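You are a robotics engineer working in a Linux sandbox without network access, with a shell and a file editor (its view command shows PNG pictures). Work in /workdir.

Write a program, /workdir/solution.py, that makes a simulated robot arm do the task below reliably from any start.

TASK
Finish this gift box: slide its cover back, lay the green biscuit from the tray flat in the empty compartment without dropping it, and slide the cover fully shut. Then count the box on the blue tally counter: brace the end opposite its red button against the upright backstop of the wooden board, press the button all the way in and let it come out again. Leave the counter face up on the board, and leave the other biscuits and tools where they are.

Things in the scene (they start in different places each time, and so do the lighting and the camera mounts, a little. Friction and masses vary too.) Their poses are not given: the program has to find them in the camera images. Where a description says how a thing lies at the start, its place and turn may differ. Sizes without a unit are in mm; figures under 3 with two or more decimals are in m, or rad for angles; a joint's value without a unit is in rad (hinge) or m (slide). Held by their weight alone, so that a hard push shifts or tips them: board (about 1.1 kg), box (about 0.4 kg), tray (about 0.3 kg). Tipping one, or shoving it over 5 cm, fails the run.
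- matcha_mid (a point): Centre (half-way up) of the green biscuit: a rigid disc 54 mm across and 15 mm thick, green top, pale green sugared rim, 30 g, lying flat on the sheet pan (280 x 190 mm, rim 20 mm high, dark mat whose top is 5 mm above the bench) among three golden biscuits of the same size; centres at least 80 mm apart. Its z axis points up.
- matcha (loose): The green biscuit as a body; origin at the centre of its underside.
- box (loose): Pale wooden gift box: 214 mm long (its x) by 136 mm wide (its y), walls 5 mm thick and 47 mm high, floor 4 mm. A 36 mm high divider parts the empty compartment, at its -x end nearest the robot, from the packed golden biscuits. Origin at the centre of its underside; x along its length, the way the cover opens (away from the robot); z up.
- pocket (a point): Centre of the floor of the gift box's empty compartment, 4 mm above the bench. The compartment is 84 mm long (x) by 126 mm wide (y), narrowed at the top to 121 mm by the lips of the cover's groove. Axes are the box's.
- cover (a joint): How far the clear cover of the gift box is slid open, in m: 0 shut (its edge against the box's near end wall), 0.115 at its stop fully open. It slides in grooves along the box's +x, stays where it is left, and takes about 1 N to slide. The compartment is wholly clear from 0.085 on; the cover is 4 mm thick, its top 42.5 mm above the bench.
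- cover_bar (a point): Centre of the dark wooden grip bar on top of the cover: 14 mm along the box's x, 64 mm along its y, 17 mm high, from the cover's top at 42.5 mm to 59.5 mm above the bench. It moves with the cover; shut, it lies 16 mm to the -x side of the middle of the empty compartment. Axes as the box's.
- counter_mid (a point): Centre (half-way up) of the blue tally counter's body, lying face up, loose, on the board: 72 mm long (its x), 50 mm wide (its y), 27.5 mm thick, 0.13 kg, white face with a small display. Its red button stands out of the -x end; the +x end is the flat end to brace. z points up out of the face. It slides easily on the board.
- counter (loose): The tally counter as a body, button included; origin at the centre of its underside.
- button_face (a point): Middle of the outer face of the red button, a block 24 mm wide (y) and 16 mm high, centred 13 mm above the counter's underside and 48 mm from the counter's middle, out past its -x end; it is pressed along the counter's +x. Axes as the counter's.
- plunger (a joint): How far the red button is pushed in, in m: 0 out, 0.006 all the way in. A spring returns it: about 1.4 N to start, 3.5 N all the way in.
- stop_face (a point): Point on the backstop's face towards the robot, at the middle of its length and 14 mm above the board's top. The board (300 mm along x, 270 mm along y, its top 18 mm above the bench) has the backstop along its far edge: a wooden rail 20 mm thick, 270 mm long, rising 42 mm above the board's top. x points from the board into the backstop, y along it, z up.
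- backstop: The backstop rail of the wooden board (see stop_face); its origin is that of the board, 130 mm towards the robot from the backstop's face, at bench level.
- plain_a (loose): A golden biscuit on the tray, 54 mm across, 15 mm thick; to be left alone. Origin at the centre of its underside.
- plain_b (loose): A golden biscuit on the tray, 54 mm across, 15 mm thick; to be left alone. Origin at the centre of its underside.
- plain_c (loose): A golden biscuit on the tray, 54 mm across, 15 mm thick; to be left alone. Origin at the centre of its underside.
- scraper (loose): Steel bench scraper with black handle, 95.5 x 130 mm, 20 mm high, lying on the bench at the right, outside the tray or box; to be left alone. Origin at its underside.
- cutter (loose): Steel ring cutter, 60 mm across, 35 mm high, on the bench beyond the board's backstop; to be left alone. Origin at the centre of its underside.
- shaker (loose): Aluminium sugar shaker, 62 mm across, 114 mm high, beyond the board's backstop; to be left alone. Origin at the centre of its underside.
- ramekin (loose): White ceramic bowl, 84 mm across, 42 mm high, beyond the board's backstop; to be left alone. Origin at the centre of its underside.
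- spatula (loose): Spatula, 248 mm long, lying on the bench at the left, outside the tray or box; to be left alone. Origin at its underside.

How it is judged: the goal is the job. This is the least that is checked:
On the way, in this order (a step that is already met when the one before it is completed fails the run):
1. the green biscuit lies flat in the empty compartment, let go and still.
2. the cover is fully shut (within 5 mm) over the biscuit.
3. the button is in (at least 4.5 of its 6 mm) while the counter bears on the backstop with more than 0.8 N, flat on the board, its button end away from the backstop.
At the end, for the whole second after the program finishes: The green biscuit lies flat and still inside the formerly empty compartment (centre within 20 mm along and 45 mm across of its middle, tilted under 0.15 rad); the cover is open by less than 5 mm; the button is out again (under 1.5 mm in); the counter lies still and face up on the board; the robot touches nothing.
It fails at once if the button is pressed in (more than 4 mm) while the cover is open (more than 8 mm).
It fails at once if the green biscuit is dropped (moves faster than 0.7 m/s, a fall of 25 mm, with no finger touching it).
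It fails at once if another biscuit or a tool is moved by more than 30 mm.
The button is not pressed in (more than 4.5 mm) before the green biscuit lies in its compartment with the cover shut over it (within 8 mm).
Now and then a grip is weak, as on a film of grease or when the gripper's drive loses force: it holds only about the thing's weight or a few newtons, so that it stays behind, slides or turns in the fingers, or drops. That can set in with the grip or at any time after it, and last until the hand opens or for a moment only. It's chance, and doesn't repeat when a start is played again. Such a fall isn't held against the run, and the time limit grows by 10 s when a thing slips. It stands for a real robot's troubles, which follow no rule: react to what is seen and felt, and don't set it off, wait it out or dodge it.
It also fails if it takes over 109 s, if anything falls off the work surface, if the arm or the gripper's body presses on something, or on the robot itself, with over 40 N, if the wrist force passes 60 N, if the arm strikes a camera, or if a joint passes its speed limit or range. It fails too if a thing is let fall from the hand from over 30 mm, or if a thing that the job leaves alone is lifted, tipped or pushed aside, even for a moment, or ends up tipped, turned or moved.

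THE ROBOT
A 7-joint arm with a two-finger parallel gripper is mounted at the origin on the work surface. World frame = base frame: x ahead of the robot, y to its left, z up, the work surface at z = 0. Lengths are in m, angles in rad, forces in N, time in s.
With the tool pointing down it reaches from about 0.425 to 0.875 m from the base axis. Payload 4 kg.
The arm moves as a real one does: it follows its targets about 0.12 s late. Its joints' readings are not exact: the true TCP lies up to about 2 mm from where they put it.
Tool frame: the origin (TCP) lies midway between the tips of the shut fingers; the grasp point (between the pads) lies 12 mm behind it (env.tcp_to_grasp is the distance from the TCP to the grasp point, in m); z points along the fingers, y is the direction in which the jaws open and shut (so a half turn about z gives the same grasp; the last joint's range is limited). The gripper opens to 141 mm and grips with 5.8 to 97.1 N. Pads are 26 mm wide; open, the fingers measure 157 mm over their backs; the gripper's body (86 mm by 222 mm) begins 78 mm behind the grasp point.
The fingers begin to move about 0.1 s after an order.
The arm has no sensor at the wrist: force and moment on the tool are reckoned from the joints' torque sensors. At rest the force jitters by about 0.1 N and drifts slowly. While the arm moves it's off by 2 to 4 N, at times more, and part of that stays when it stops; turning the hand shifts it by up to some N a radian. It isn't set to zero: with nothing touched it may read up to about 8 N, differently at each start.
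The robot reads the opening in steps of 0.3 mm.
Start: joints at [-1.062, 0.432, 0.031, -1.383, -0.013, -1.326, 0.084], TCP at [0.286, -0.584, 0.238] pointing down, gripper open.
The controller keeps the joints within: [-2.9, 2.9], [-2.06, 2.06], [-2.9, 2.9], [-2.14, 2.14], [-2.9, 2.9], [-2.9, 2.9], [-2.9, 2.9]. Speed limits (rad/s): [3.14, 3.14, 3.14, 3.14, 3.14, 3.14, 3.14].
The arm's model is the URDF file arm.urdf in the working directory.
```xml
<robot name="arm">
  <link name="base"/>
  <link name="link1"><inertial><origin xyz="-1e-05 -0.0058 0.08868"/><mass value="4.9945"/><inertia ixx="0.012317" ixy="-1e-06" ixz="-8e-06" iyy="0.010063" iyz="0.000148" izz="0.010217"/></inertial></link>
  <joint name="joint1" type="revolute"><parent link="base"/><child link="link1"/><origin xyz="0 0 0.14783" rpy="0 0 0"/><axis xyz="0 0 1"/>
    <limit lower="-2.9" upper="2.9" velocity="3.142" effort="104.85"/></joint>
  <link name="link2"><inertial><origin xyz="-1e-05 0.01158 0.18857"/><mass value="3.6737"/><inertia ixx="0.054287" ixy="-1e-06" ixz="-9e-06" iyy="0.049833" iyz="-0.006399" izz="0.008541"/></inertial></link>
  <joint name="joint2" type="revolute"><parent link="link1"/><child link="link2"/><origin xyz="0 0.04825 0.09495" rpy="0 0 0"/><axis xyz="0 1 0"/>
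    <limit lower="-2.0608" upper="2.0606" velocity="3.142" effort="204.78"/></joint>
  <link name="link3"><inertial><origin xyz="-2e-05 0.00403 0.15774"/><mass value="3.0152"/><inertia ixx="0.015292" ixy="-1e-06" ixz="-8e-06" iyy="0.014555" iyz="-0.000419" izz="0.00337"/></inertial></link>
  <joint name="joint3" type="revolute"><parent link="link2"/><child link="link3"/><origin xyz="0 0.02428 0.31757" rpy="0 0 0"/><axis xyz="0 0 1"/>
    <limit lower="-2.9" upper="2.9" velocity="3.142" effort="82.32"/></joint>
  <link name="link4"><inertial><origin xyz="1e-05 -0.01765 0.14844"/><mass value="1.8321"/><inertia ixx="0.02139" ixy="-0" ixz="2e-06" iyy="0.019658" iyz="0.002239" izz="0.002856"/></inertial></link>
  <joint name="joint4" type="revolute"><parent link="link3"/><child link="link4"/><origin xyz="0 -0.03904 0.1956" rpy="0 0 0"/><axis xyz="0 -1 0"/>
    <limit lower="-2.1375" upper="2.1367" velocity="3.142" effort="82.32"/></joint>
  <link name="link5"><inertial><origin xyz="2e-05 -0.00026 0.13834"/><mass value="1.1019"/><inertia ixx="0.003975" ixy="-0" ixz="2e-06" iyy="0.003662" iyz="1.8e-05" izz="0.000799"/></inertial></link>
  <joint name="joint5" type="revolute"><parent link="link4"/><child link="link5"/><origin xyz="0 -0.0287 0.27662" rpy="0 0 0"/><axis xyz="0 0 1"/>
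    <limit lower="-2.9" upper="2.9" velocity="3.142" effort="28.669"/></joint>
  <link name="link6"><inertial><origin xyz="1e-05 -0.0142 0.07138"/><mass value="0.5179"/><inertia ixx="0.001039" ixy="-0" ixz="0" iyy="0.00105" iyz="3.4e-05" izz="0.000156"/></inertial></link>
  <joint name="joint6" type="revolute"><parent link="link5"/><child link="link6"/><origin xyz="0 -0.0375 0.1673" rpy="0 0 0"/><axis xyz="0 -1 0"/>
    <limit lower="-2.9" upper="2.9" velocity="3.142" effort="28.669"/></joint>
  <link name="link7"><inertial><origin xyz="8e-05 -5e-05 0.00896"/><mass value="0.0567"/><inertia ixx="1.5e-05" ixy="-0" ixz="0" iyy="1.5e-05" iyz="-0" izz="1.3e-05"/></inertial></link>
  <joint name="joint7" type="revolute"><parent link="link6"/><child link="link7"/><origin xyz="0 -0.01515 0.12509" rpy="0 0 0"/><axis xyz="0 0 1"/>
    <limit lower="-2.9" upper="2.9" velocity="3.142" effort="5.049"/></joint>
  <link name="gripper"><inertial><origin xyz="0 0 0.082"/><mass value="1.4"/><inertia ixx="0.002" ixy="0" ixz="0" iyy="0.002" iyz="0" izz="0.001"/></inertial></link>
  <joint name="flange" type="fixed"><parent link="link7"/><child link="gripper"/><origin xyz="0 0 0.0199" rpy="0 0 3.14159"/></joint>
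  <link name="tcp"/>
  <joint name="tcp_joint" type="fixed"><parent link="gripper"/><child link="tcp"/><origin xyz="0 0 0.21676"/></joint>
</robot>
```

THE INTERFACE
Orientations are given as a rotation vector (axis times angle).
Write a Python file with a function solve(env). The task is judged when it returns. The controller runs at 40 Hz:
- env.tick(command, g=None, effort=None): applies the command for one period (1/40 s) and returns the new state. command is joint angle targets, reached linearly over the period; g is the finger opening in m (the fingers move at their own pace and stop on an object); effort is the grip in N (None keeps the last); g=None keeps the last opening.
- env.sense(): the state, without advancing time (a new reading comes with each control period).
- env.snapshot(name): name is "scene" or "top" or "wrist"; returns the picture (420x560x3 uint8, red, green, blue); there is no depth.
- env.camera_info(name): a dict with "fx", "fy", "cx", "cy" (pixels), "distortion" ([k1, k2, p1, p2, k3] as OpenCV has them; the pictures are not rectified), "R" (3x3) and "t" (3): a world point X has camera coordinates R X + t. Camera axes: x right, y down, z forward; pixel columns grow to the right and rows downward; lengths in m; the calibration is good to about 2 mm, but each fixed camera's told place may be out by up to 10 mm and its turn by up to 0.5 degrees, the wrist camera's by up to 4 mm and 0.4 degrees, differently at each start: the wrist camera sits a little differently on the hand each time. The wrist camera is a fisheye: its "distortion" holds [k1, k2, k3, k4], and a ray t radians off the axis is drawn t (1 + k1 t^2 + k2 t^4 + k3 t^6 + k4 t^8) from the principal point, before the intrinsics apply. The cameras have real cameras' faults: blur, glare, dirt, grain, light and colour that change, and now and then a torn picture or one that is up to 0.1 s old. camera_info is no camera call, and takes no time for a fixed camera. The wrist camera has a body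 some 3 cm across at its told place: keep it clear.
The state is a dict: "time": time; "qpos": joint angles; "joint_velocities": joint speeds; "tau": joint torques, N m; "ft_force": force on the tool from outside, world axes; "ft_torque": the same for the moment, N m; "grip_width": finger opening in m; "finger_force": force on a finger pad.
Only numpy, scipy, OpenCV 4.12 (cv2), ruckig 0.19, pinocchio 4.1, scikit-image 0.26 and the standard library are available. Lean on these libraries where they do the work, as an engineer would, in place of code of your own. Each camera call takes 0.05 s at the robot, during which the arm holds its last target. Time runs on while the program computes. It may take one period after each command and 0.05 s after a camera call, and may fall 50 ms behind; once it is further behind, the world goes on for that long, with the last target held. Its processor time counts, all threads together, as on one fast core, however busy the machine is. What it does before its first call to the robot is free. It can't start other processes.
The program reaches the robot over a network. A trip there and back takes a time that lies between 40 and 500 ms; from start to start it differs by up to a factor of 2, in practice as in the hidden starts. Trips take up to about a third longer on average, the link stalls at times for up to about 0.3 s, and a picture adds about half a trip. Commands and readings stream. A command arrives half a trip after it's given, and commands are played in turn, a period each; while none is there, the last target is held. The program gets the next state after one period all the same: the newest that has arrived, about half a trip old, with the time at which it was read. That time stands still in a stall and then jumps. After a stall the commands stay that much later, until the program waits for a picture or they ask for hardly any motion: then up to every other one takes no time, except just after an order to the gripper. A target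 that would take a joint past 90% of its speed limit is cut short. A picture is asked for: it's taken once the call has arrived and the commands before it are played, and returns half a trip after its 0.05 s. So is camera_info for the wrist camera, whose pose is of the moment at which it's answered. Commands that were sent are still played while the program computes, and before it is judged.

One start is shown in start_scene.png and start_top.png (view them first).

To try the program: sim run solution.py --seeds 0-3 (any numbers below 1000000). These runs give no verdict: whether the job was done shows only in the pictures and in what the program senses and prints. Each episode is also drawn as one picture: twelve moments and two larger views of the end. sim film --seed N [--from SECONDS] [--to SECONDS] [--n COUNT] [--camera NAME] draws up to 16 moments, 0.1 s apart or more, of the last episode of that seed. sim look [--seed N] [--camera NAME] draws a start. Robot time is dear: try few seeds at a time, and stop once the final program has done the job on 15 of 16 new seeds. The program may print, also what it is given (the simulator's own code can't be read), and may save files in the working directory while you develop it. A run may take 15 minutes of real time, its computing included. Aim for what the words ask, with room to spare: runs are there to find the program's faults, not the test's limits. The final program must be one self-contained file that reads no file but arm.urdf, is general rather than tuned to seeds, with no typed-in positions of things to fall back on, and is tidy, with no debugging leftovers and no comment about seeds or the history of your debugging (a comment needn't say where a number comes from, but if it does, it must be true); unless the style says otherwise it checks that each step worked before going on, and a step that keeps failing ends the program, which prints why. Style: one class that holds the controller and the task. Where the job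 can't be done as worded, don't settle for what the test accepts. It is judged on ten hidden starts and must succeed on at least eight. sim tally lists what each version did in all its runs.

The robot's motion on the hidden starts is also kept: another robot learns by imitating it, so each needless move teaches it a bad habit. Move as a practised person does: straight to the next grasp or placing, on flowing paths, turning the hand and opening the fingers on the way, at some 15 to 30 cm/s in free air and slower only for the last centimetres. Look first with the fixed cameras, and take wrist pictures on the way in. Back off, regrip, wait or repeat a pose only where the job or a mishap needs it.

View /workdir/start_scene.png

View /workdir/start_top.png

```bash
cd /workdir; ls -la; sim --help; sim run --help; sim look --help; sim film --help; nproc; python --version; cat arm.urdf | tail -8
```

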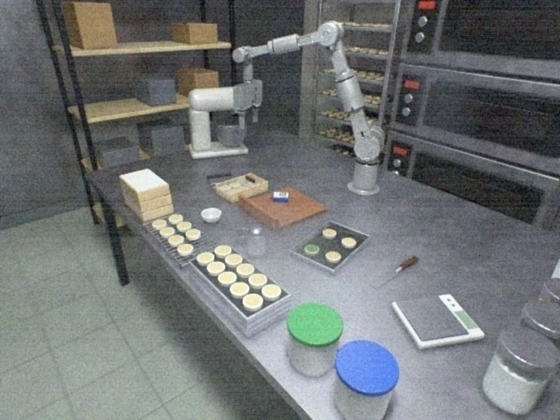

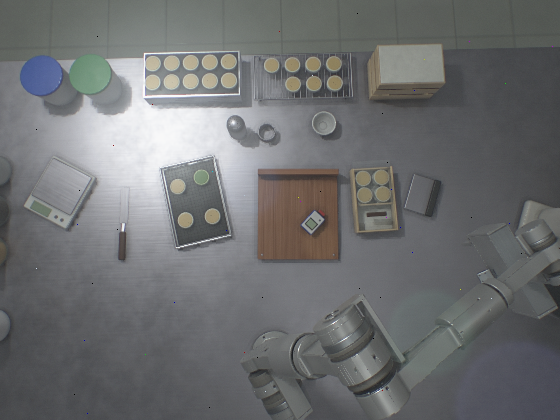

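```text
total 704
drwxr-xr-x  3 agent agent   4096 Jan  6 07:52 .
drwxr-xr-x 23 root  root    4096 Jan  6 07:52 ..
-rw-r--r--  1 agent agent   3473 Jan  1  1970 arm.urdf
drwxr-xr-x  2 agent agent   4096 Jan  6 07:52 pics
-rw-r--r--  1 agent agent 389139 Jan  1  1970 start_scene.png
-rw-r--r--  1 agent agent 310554 Jan  1  1970 start_top.png
usage: sim [-h] {run,look,film,tally} ...

positional arguments:
  {run,look,film,tally}

options:
  -h, --help            show this help message and exit
usage: sim run [-h] [--seeds SEEDS] [--film] program

positional arguments:
  program

options:
  -h, --help     show this help message and exit
  --seeds SEEDS
  --film
usage: sim look [-h] [--seed SEED] [--camera CAMERA]

options:
  -h, --help       show this help message and exit
  --seed SEED
  --camera CAMERA
usage: sim film [-h] [--seed SEED] [--from START] [--to STOP] [--n N]
                [--camera CAMERA]

options:
  -h, --help       show this help message and exit
  --seed SEED
  --from START
  --to STOP
  --n N
  --camera CAMERA
4
Python 3.13.15
  <link name="link7"><inertial><origin xyz="8e-05 -5e-05 0.00896"/><mass value="0.0567"/><inertia ixx="1.5e-05" ixy="-0" ixz="0" iyy="1.5e-05" iyz="-0" izz="1.3e-05"/></inertial></link>
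  <joint name="joint7" type="revolute"><parent link="link6"/><child link="link7"/><origin xyz="0 -0.01515 0.12509" rpy="0 0 0"/><axis xyz="0 0 1"/>
    <limit lower="-2.9" upper="2.9" velocity="3.142" effort="5.049"/></joint>
  <link name="gripper"><inertial><origin xyz="0 0 0.082"/><mass value="1.4"/><inertia ixx="0.002" ixy="0" ixz="0" iyy="0.002" iyz="0" izz="0.001"/></inertial></link>
  <joint name="flange" type="fixed"><parent link="link7"/><child link="gripper"/><origin xyz="0 0 0.0199" rpy="0 0 3.14159"/></joint>
  <link name="tcp"/>
  <joint name="tcp_joint" type="fixed"><parent link="gripper"/><child link="tcp"/><origin xyz="0 0 0.21676"/></joint>
</robot>
```

```bash
cd /workdir; mkdir -p data; for s in 1 2 3 4 5 6; do sim look --seed $s --camera top; done; sim look --seed 1 --camera wrist; ls pics; sim tally
cat > probe0.py <<'E'
import numpy as np, cv2, pickle, time
def solve(env):
    s=env.sense(); print(s); print([a for a in dir(env) if not a.startswith('__')], env.tcp_to_grasp)
    d={'s':s}
    for n in ['top','scene','wrist']:
        ci=env.camera_info(n); print(n,ci, env.sense()['time'])
        d[n]=(env.snapshot(n),ci); print(env.sense()['time'])
    pickle.dump(d,open('data/p0_%d.pkl'%int(time.time()*1000),'wb'))
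E
sim run probe0.py --seeds 0-1; ls data pics
```

```text
picture: /workdir/pics/look_1.png
picture: /workdir/pics/look_2.png
picture: /workdir/pics/look_3.png
picture: /workdir/pics/look_4.png
picture: /workdir/pics/look_5.png
picture: /workdir/pics/look_6.png
picture: /workdir/pics/look_7.png
look_1.png
look_2.png
look_3.png
look_4.png
look_5.png
look_6.png
look_7.png
no runs yet
seed 0: ran (2.6 s)
  peaks (forces smoothed over 0.04 s; joint_speed as a share of its limit): {'wrist_N': 0.01, 'joint_speed': 0.0}
  printed:
    {'time': 0.0, 'qpos': array([-1.06410371,  0.43251866,  0.0341697 , -1.38341171, -0.01322593,
           -1.32344367,  0.08586375]), 'joint_velocities': array([-6.69306791e-04, -5.26327354e-04, -7.12043079e-04,  4.58660307e-04,
            4.57987491e-04,  1.44818015e-03,  7.95309457e-05]), 'tau': array([ -2.4242116 , -46.89877703,  -4.0524862 ,  21.2782035 ,
            -2.69113183,   0.32193251,   0.11173346]), 'ft_force': array([ 2.22692688,  2.66666509, -4.3637382 ]), 'ft_torque': array([ 0.41702223, -0.18191308,  0.0994935 ]), 'finger_force': 0.0, 'grip_width': 0.14060999999999998}
    ['IKError', 'camera_info', 'sense', 'snapshot', 'tcp_to_grasp', 'tick'] 0.0115
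    top {'fx': 428.39124999999996, 'fy': 428.39124999999996, 'cx': 276.79625000000004, 'cy': 189.97875, 'distortion': array([0., 0., 0., 0., 0.]), 'R': array([[ 8.13231230e-03, -9.99966865e-01,  3.67916705e-04],
           [-9.88726745e-01, -8.09591095e-03, -1.49512137e-01],
           [ 1.49510162e-01,  8.52110307e-04, -9.88759822e-01]]), 't': array([-0.03097641,  0.55415742,  1.39332789])} 0.0
    0.25
    scene {'fx': 373.2633333333334, 'fy': 373.2633333333334, 'cx': 279.5, 'cy': 209.5, 'distortion': array([-0.05,  0.06,  0.  ,  0.  ,  0.  ]), 'R': array([[-0.74893498,  0.6625578 ,  0.0106564 ],
           [ 0.32048136,  0.37624431, -0.86932843],
           [-0.57998974, -0.64765529, -0.49411995]]), 't': array([ 0.42127254, -0.11601168,  1.90056724])} 0.25
    0.5917
    wrist {'fx': 156.485, 'fy': 156.485, 'cx': 280.1766666666667, 'cy': 209.60500000000002, 'distortion': array([ 0.07235, -0.02833,  0.00294, -0.00041]), 'R': array([[-0.89860156, -0.43876263, -0.0016107 ],
           [-0.4247984 ,  0.86907174,  0.2534968 ],
           [-0.10982511,  0.22847684, -0.96733488]]), 't': array([-0.01564066,  0.59774011,  0.60759183])} 0.825
    1.2
seed 1: ran (2.15 s)
  peaks (forces smoothed over 0.04 s; joint_speed as a share of its limit): {'wrist_N': 0.01, 'joint_speed': 0.0}
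  printed:
    {'time': 0.0, 'qpos': array([-1.0641019 ,  0.43252031,  0.03416718, -1.38341351, -0.01322542,
           -1.32343889,  0.08586018]), 'joint_velocities': array([-0.00057279, -0.00028122,  0.00054717,  0.00102963,  0.00054084,
            0.0009472 ,  0.00026862]), 'tau': array([  0.8930618 , -45.48150849,  -1.4833688 ,  18.53087753,
            -1.39624863,  -0.5534504 ,  -0.05061063]), 'ft_force': array([-0.04865587, -3.69260479, -1.15628772]), 'ft_torque': array([ 0.00736917,  0.0060912 , -0.05500163]), 'finger_force': 0.0, 'grip_width': 0.14060999999999998}
    ['IKError', 'camera_info', 'sense', 'snapshot', 'tcp_to_grasp', 'tick'] 0.0115
    top {'fx': 428.39124999999996, 'fy': 428.39124999999996, 'cx': 276.79625000000004, 'cy': 189.97875, 'distortion': array([0., 0., 0., 0., 0.]), 'R': array([[ 0.01434421, -0.99972736,  0.01842419],
           [-0.98794152, -0.01701118, -0.15389012],
           [ 0.15416158, -0.01599459, -0.98791618]]), 't': array([-0.03680039,  0.55161918,  1.37023393])} 0.0
    0.1667
    scene {'fx': 373.2633333333334, 'fy': 373.2633333333334, 'cx': 279.5, 'cy': 209.5, 'distortion': array([-0.05,  0.06,  0.  ,  0.  ,  0.  ]), 'R': array([[-0.76279753,  0.64637121, -0.01855241],
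           [ 0.33722562,  0.37315995, -0.86430928],
           [-0.55174162, -0.66554933, -0.50261842]]), 't': array([ 0.45690983, -0.14783856,  1.88945595])} 0.1667
    0.425
    wrist {'fx': 156.485, 'fy': 156.485, 'cx': 280.1766666666667, 'cy': 209.60500000000002, 'distortion': array([ 0.07235, -0.02833,  0.00294, -0.00041]), 'R': array([[-0.89860182, -0.43876209, -0.00161073],
           [-0.42479794,  0.86907208,  0.2534964 ],
           [-0.10982477,  0.22847656, -0.96733499]]), 't': array([-0.01564409,  0.59773971,  0.60759215])} 0.5417
    0.7833
2 run
data:
p0_1799222012496.pkl
p0_1799222013588.pkl

pics:
look_1.png
look_2.png
look_3.png
look_4.png
look_5.png
look_6.png
look_7.png
```

```bash
cd /workdir; python -c "
import cv2,numpy as np
ims=[cv2.imread(f'pics/look_{i}.png') for i in range(1,7)]
print(ims[0].shape)
ims=[cv2.resize(i[90:300,100:480],None,fx=2.3,fy=2.3,interpolation=cv2.INTER_CUBIC) for i in ims]
cv2.imwrite('m.png',np.vstack([np.hstack(ims[i:i+2]) for i in (0,2,4)]))"
```

View /workdir/m.png

View /workdir/pics/look_7.png

```text
(420, 560, 3)
```

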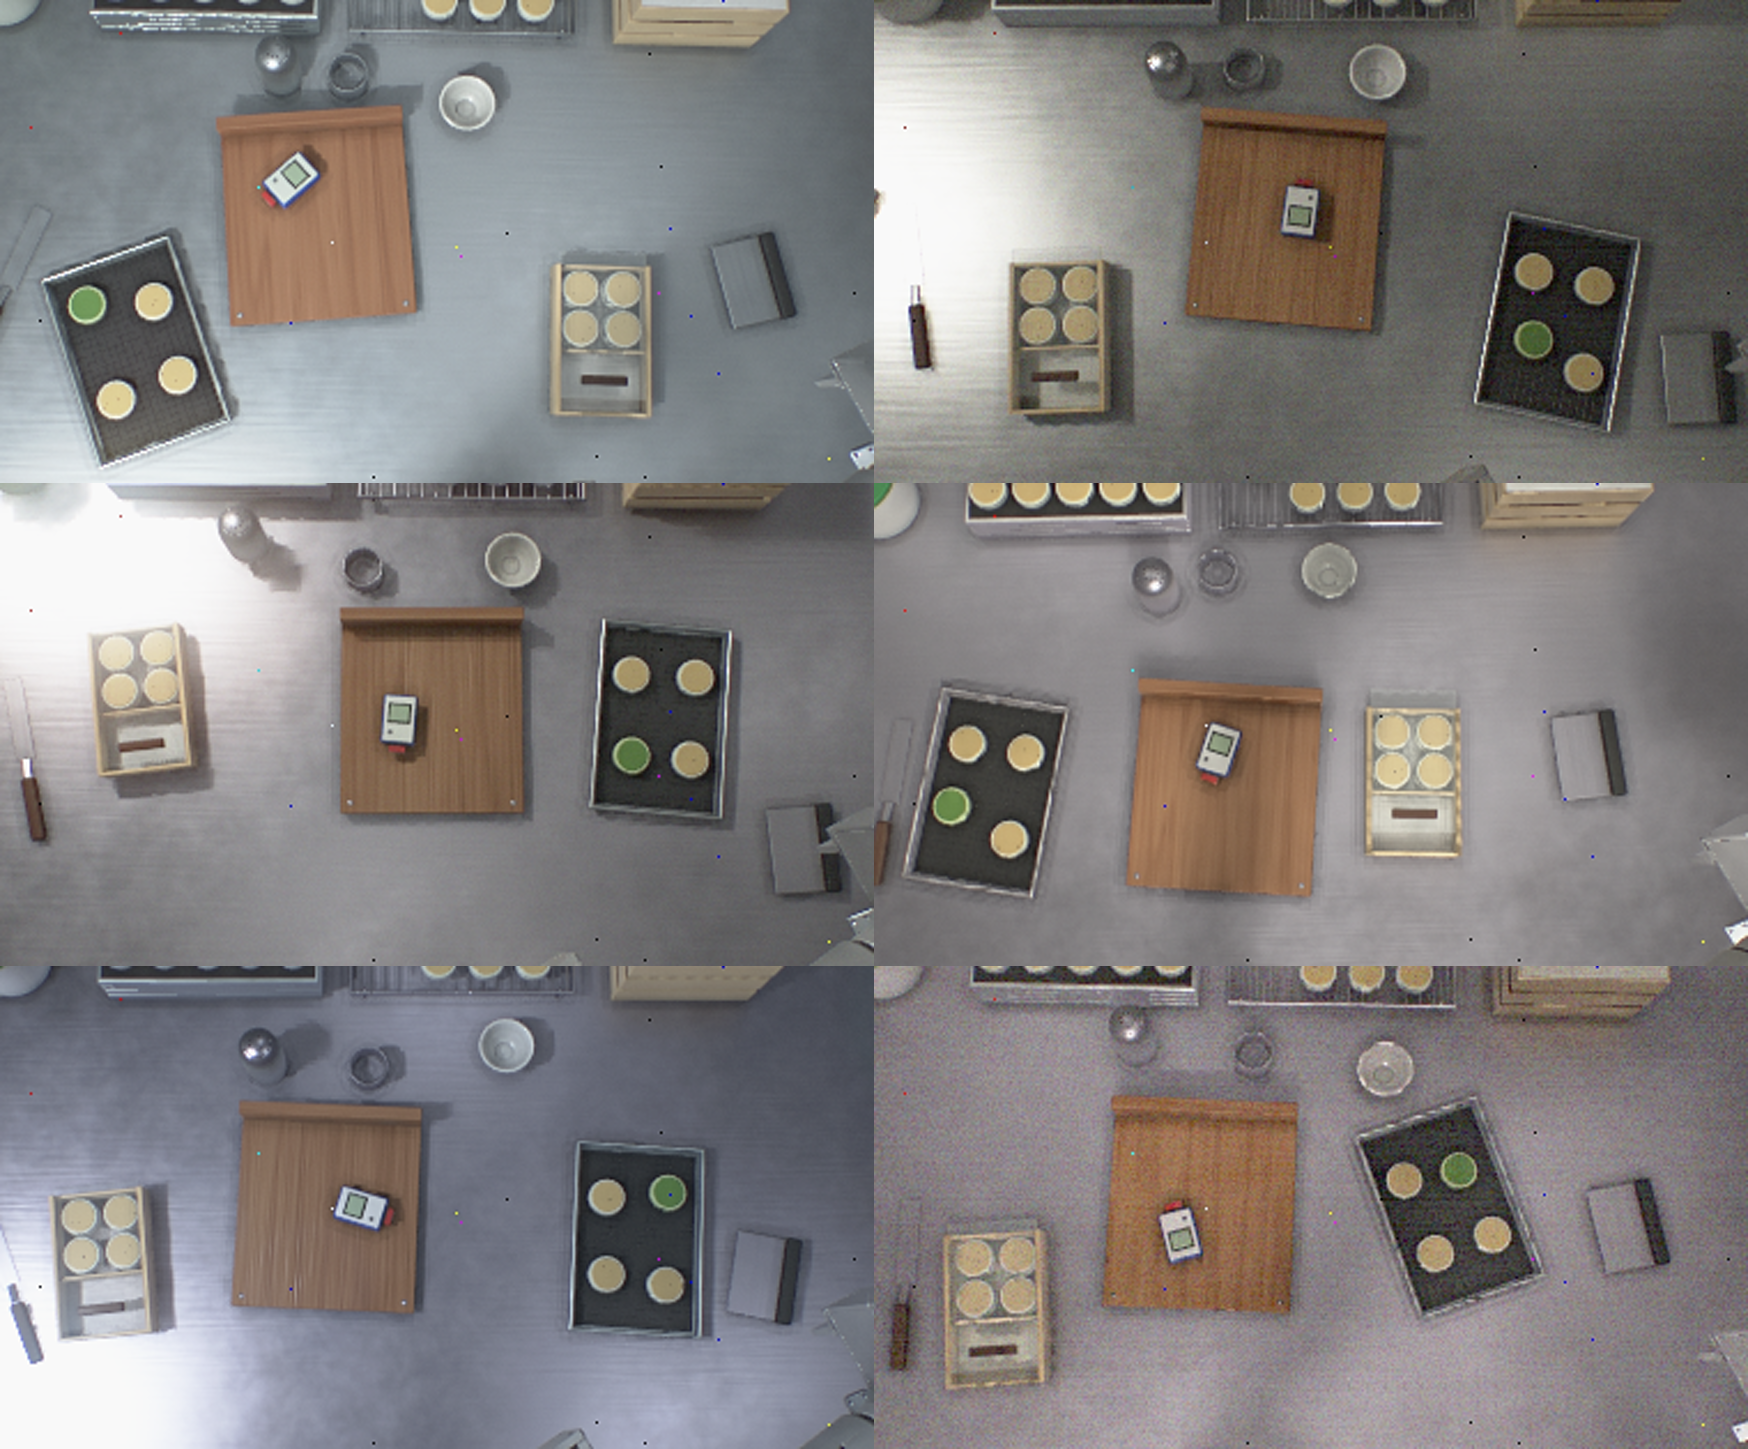

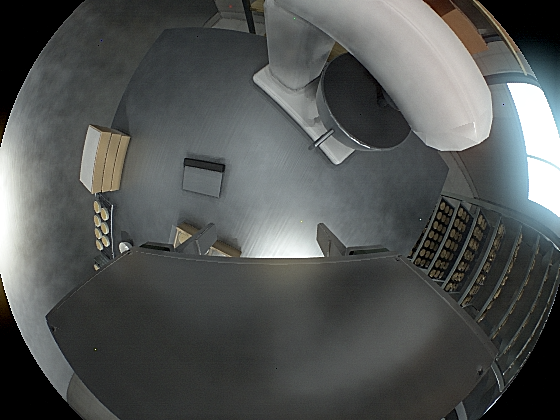

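```bash
cd /workdir; cat > t.py <<'E'
import numpy as np, pinocchio as pin, pickle, glob, cv2
np.set_printoptions(precision=4,suppress=True)
m=pin.buildModelFromUrdf('arm.urdf'); d=m.createData(); f=m.getFrameId('tcp')
for p in sorted(glob.glob('data/p0*')):
    D=pickle.load(open(p,'rb')); q=D['s']['qpos']
    pin.framesForwardKinematics(m,d,q); T=d.oMf[f].homogeneous
    print(T)
    for n in ['top','scene','wrist']:
        ci=D[n][1]; C=np.eye(4); C[:3,:3]=ci['R'].T; C[:3,3]=-ci['R'].T@ci['t']
        print(n,C[:3,3])
    print(np.linalg.inv(T)@C)
    for i in range(1,8): print(i,d.oMi[i].translation)
cv2.imwrite('m.png',cv2.resize(D['wrist'][0][...,::-1],None,fx=2.5,fy=2.5,interpolation=cv2.INTER_CUBIC))
E
python t.py
```

View /workdir/m.png

```text
[[ 0.4395 -0.8982  0.0025  0.2873]
 [-0.8982 -0.4395 -0.0013 -0.5843]
 [ 0.0023 -0.0017 -1.      0.2383]
 [ 0.      0.      0.      1.    ]]
top [ 0.3343 -0.0055  1.4392]
scene [1.4409 1.0174 0.8304]
wrist [ 0.3066 -0.6652  0.4362]
[[-0.0008 -0.9667 -0.2557  0.0816]
 [ 1.     -0.0008 -0.0001  0.0179]
 [-0.0001 -0.2557  0.9667 -0.1978]
 [ 0.      0.      0.      1.    ]]
1 [0.     0.     0.1478]
2 [0.0422 0.0234 0.2428]
3 [ 0.128  -0.0812  0.5311]
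4 [ 0.1343 -0.1729  0.7081]
5 [ 0.2479 -0.4176  0.6407]
6 [ 0.2994 -0.576   0.6   ]
7 [ 0.2867 -0.584   0.4749]
[[ 0.4395 -0.8982  0.0025  0.2873]
 [-0.8982 -0.4395 -0.0013 -0.5843]
 [ 0.0023 -0.0017 -1.      0.2383]
 [ 0.      0.      0.      1.    ]]
top [ 0.3398 -0.0277  1.4605]
scene [1.455  0.9954 0.8338]
wrist [ 0.3066 -0.6652  0.4362]
[[-0.0008 -0.9667 -0.2557  0.0816]
 [ 1.     -0.0008 -0.0001  0.0179]
 [-0.0001 -0.2557  0.9667 -0.1978]
 [ 0.      0.      0.      1.    ]]
1 [0.     0.     0.1478]
2 [0.0422 0.0234 0.2428]
3 [ 0.128  -0.0812  0.5311]
4 [ 0.1343 -0.1729  0.7081]
5 [ 0.2479 -0.4176  0.6407]
6 [ 0.2994 -0.576   0.6   ]
7 [ 0.2867 -0.584   0.4749]
```

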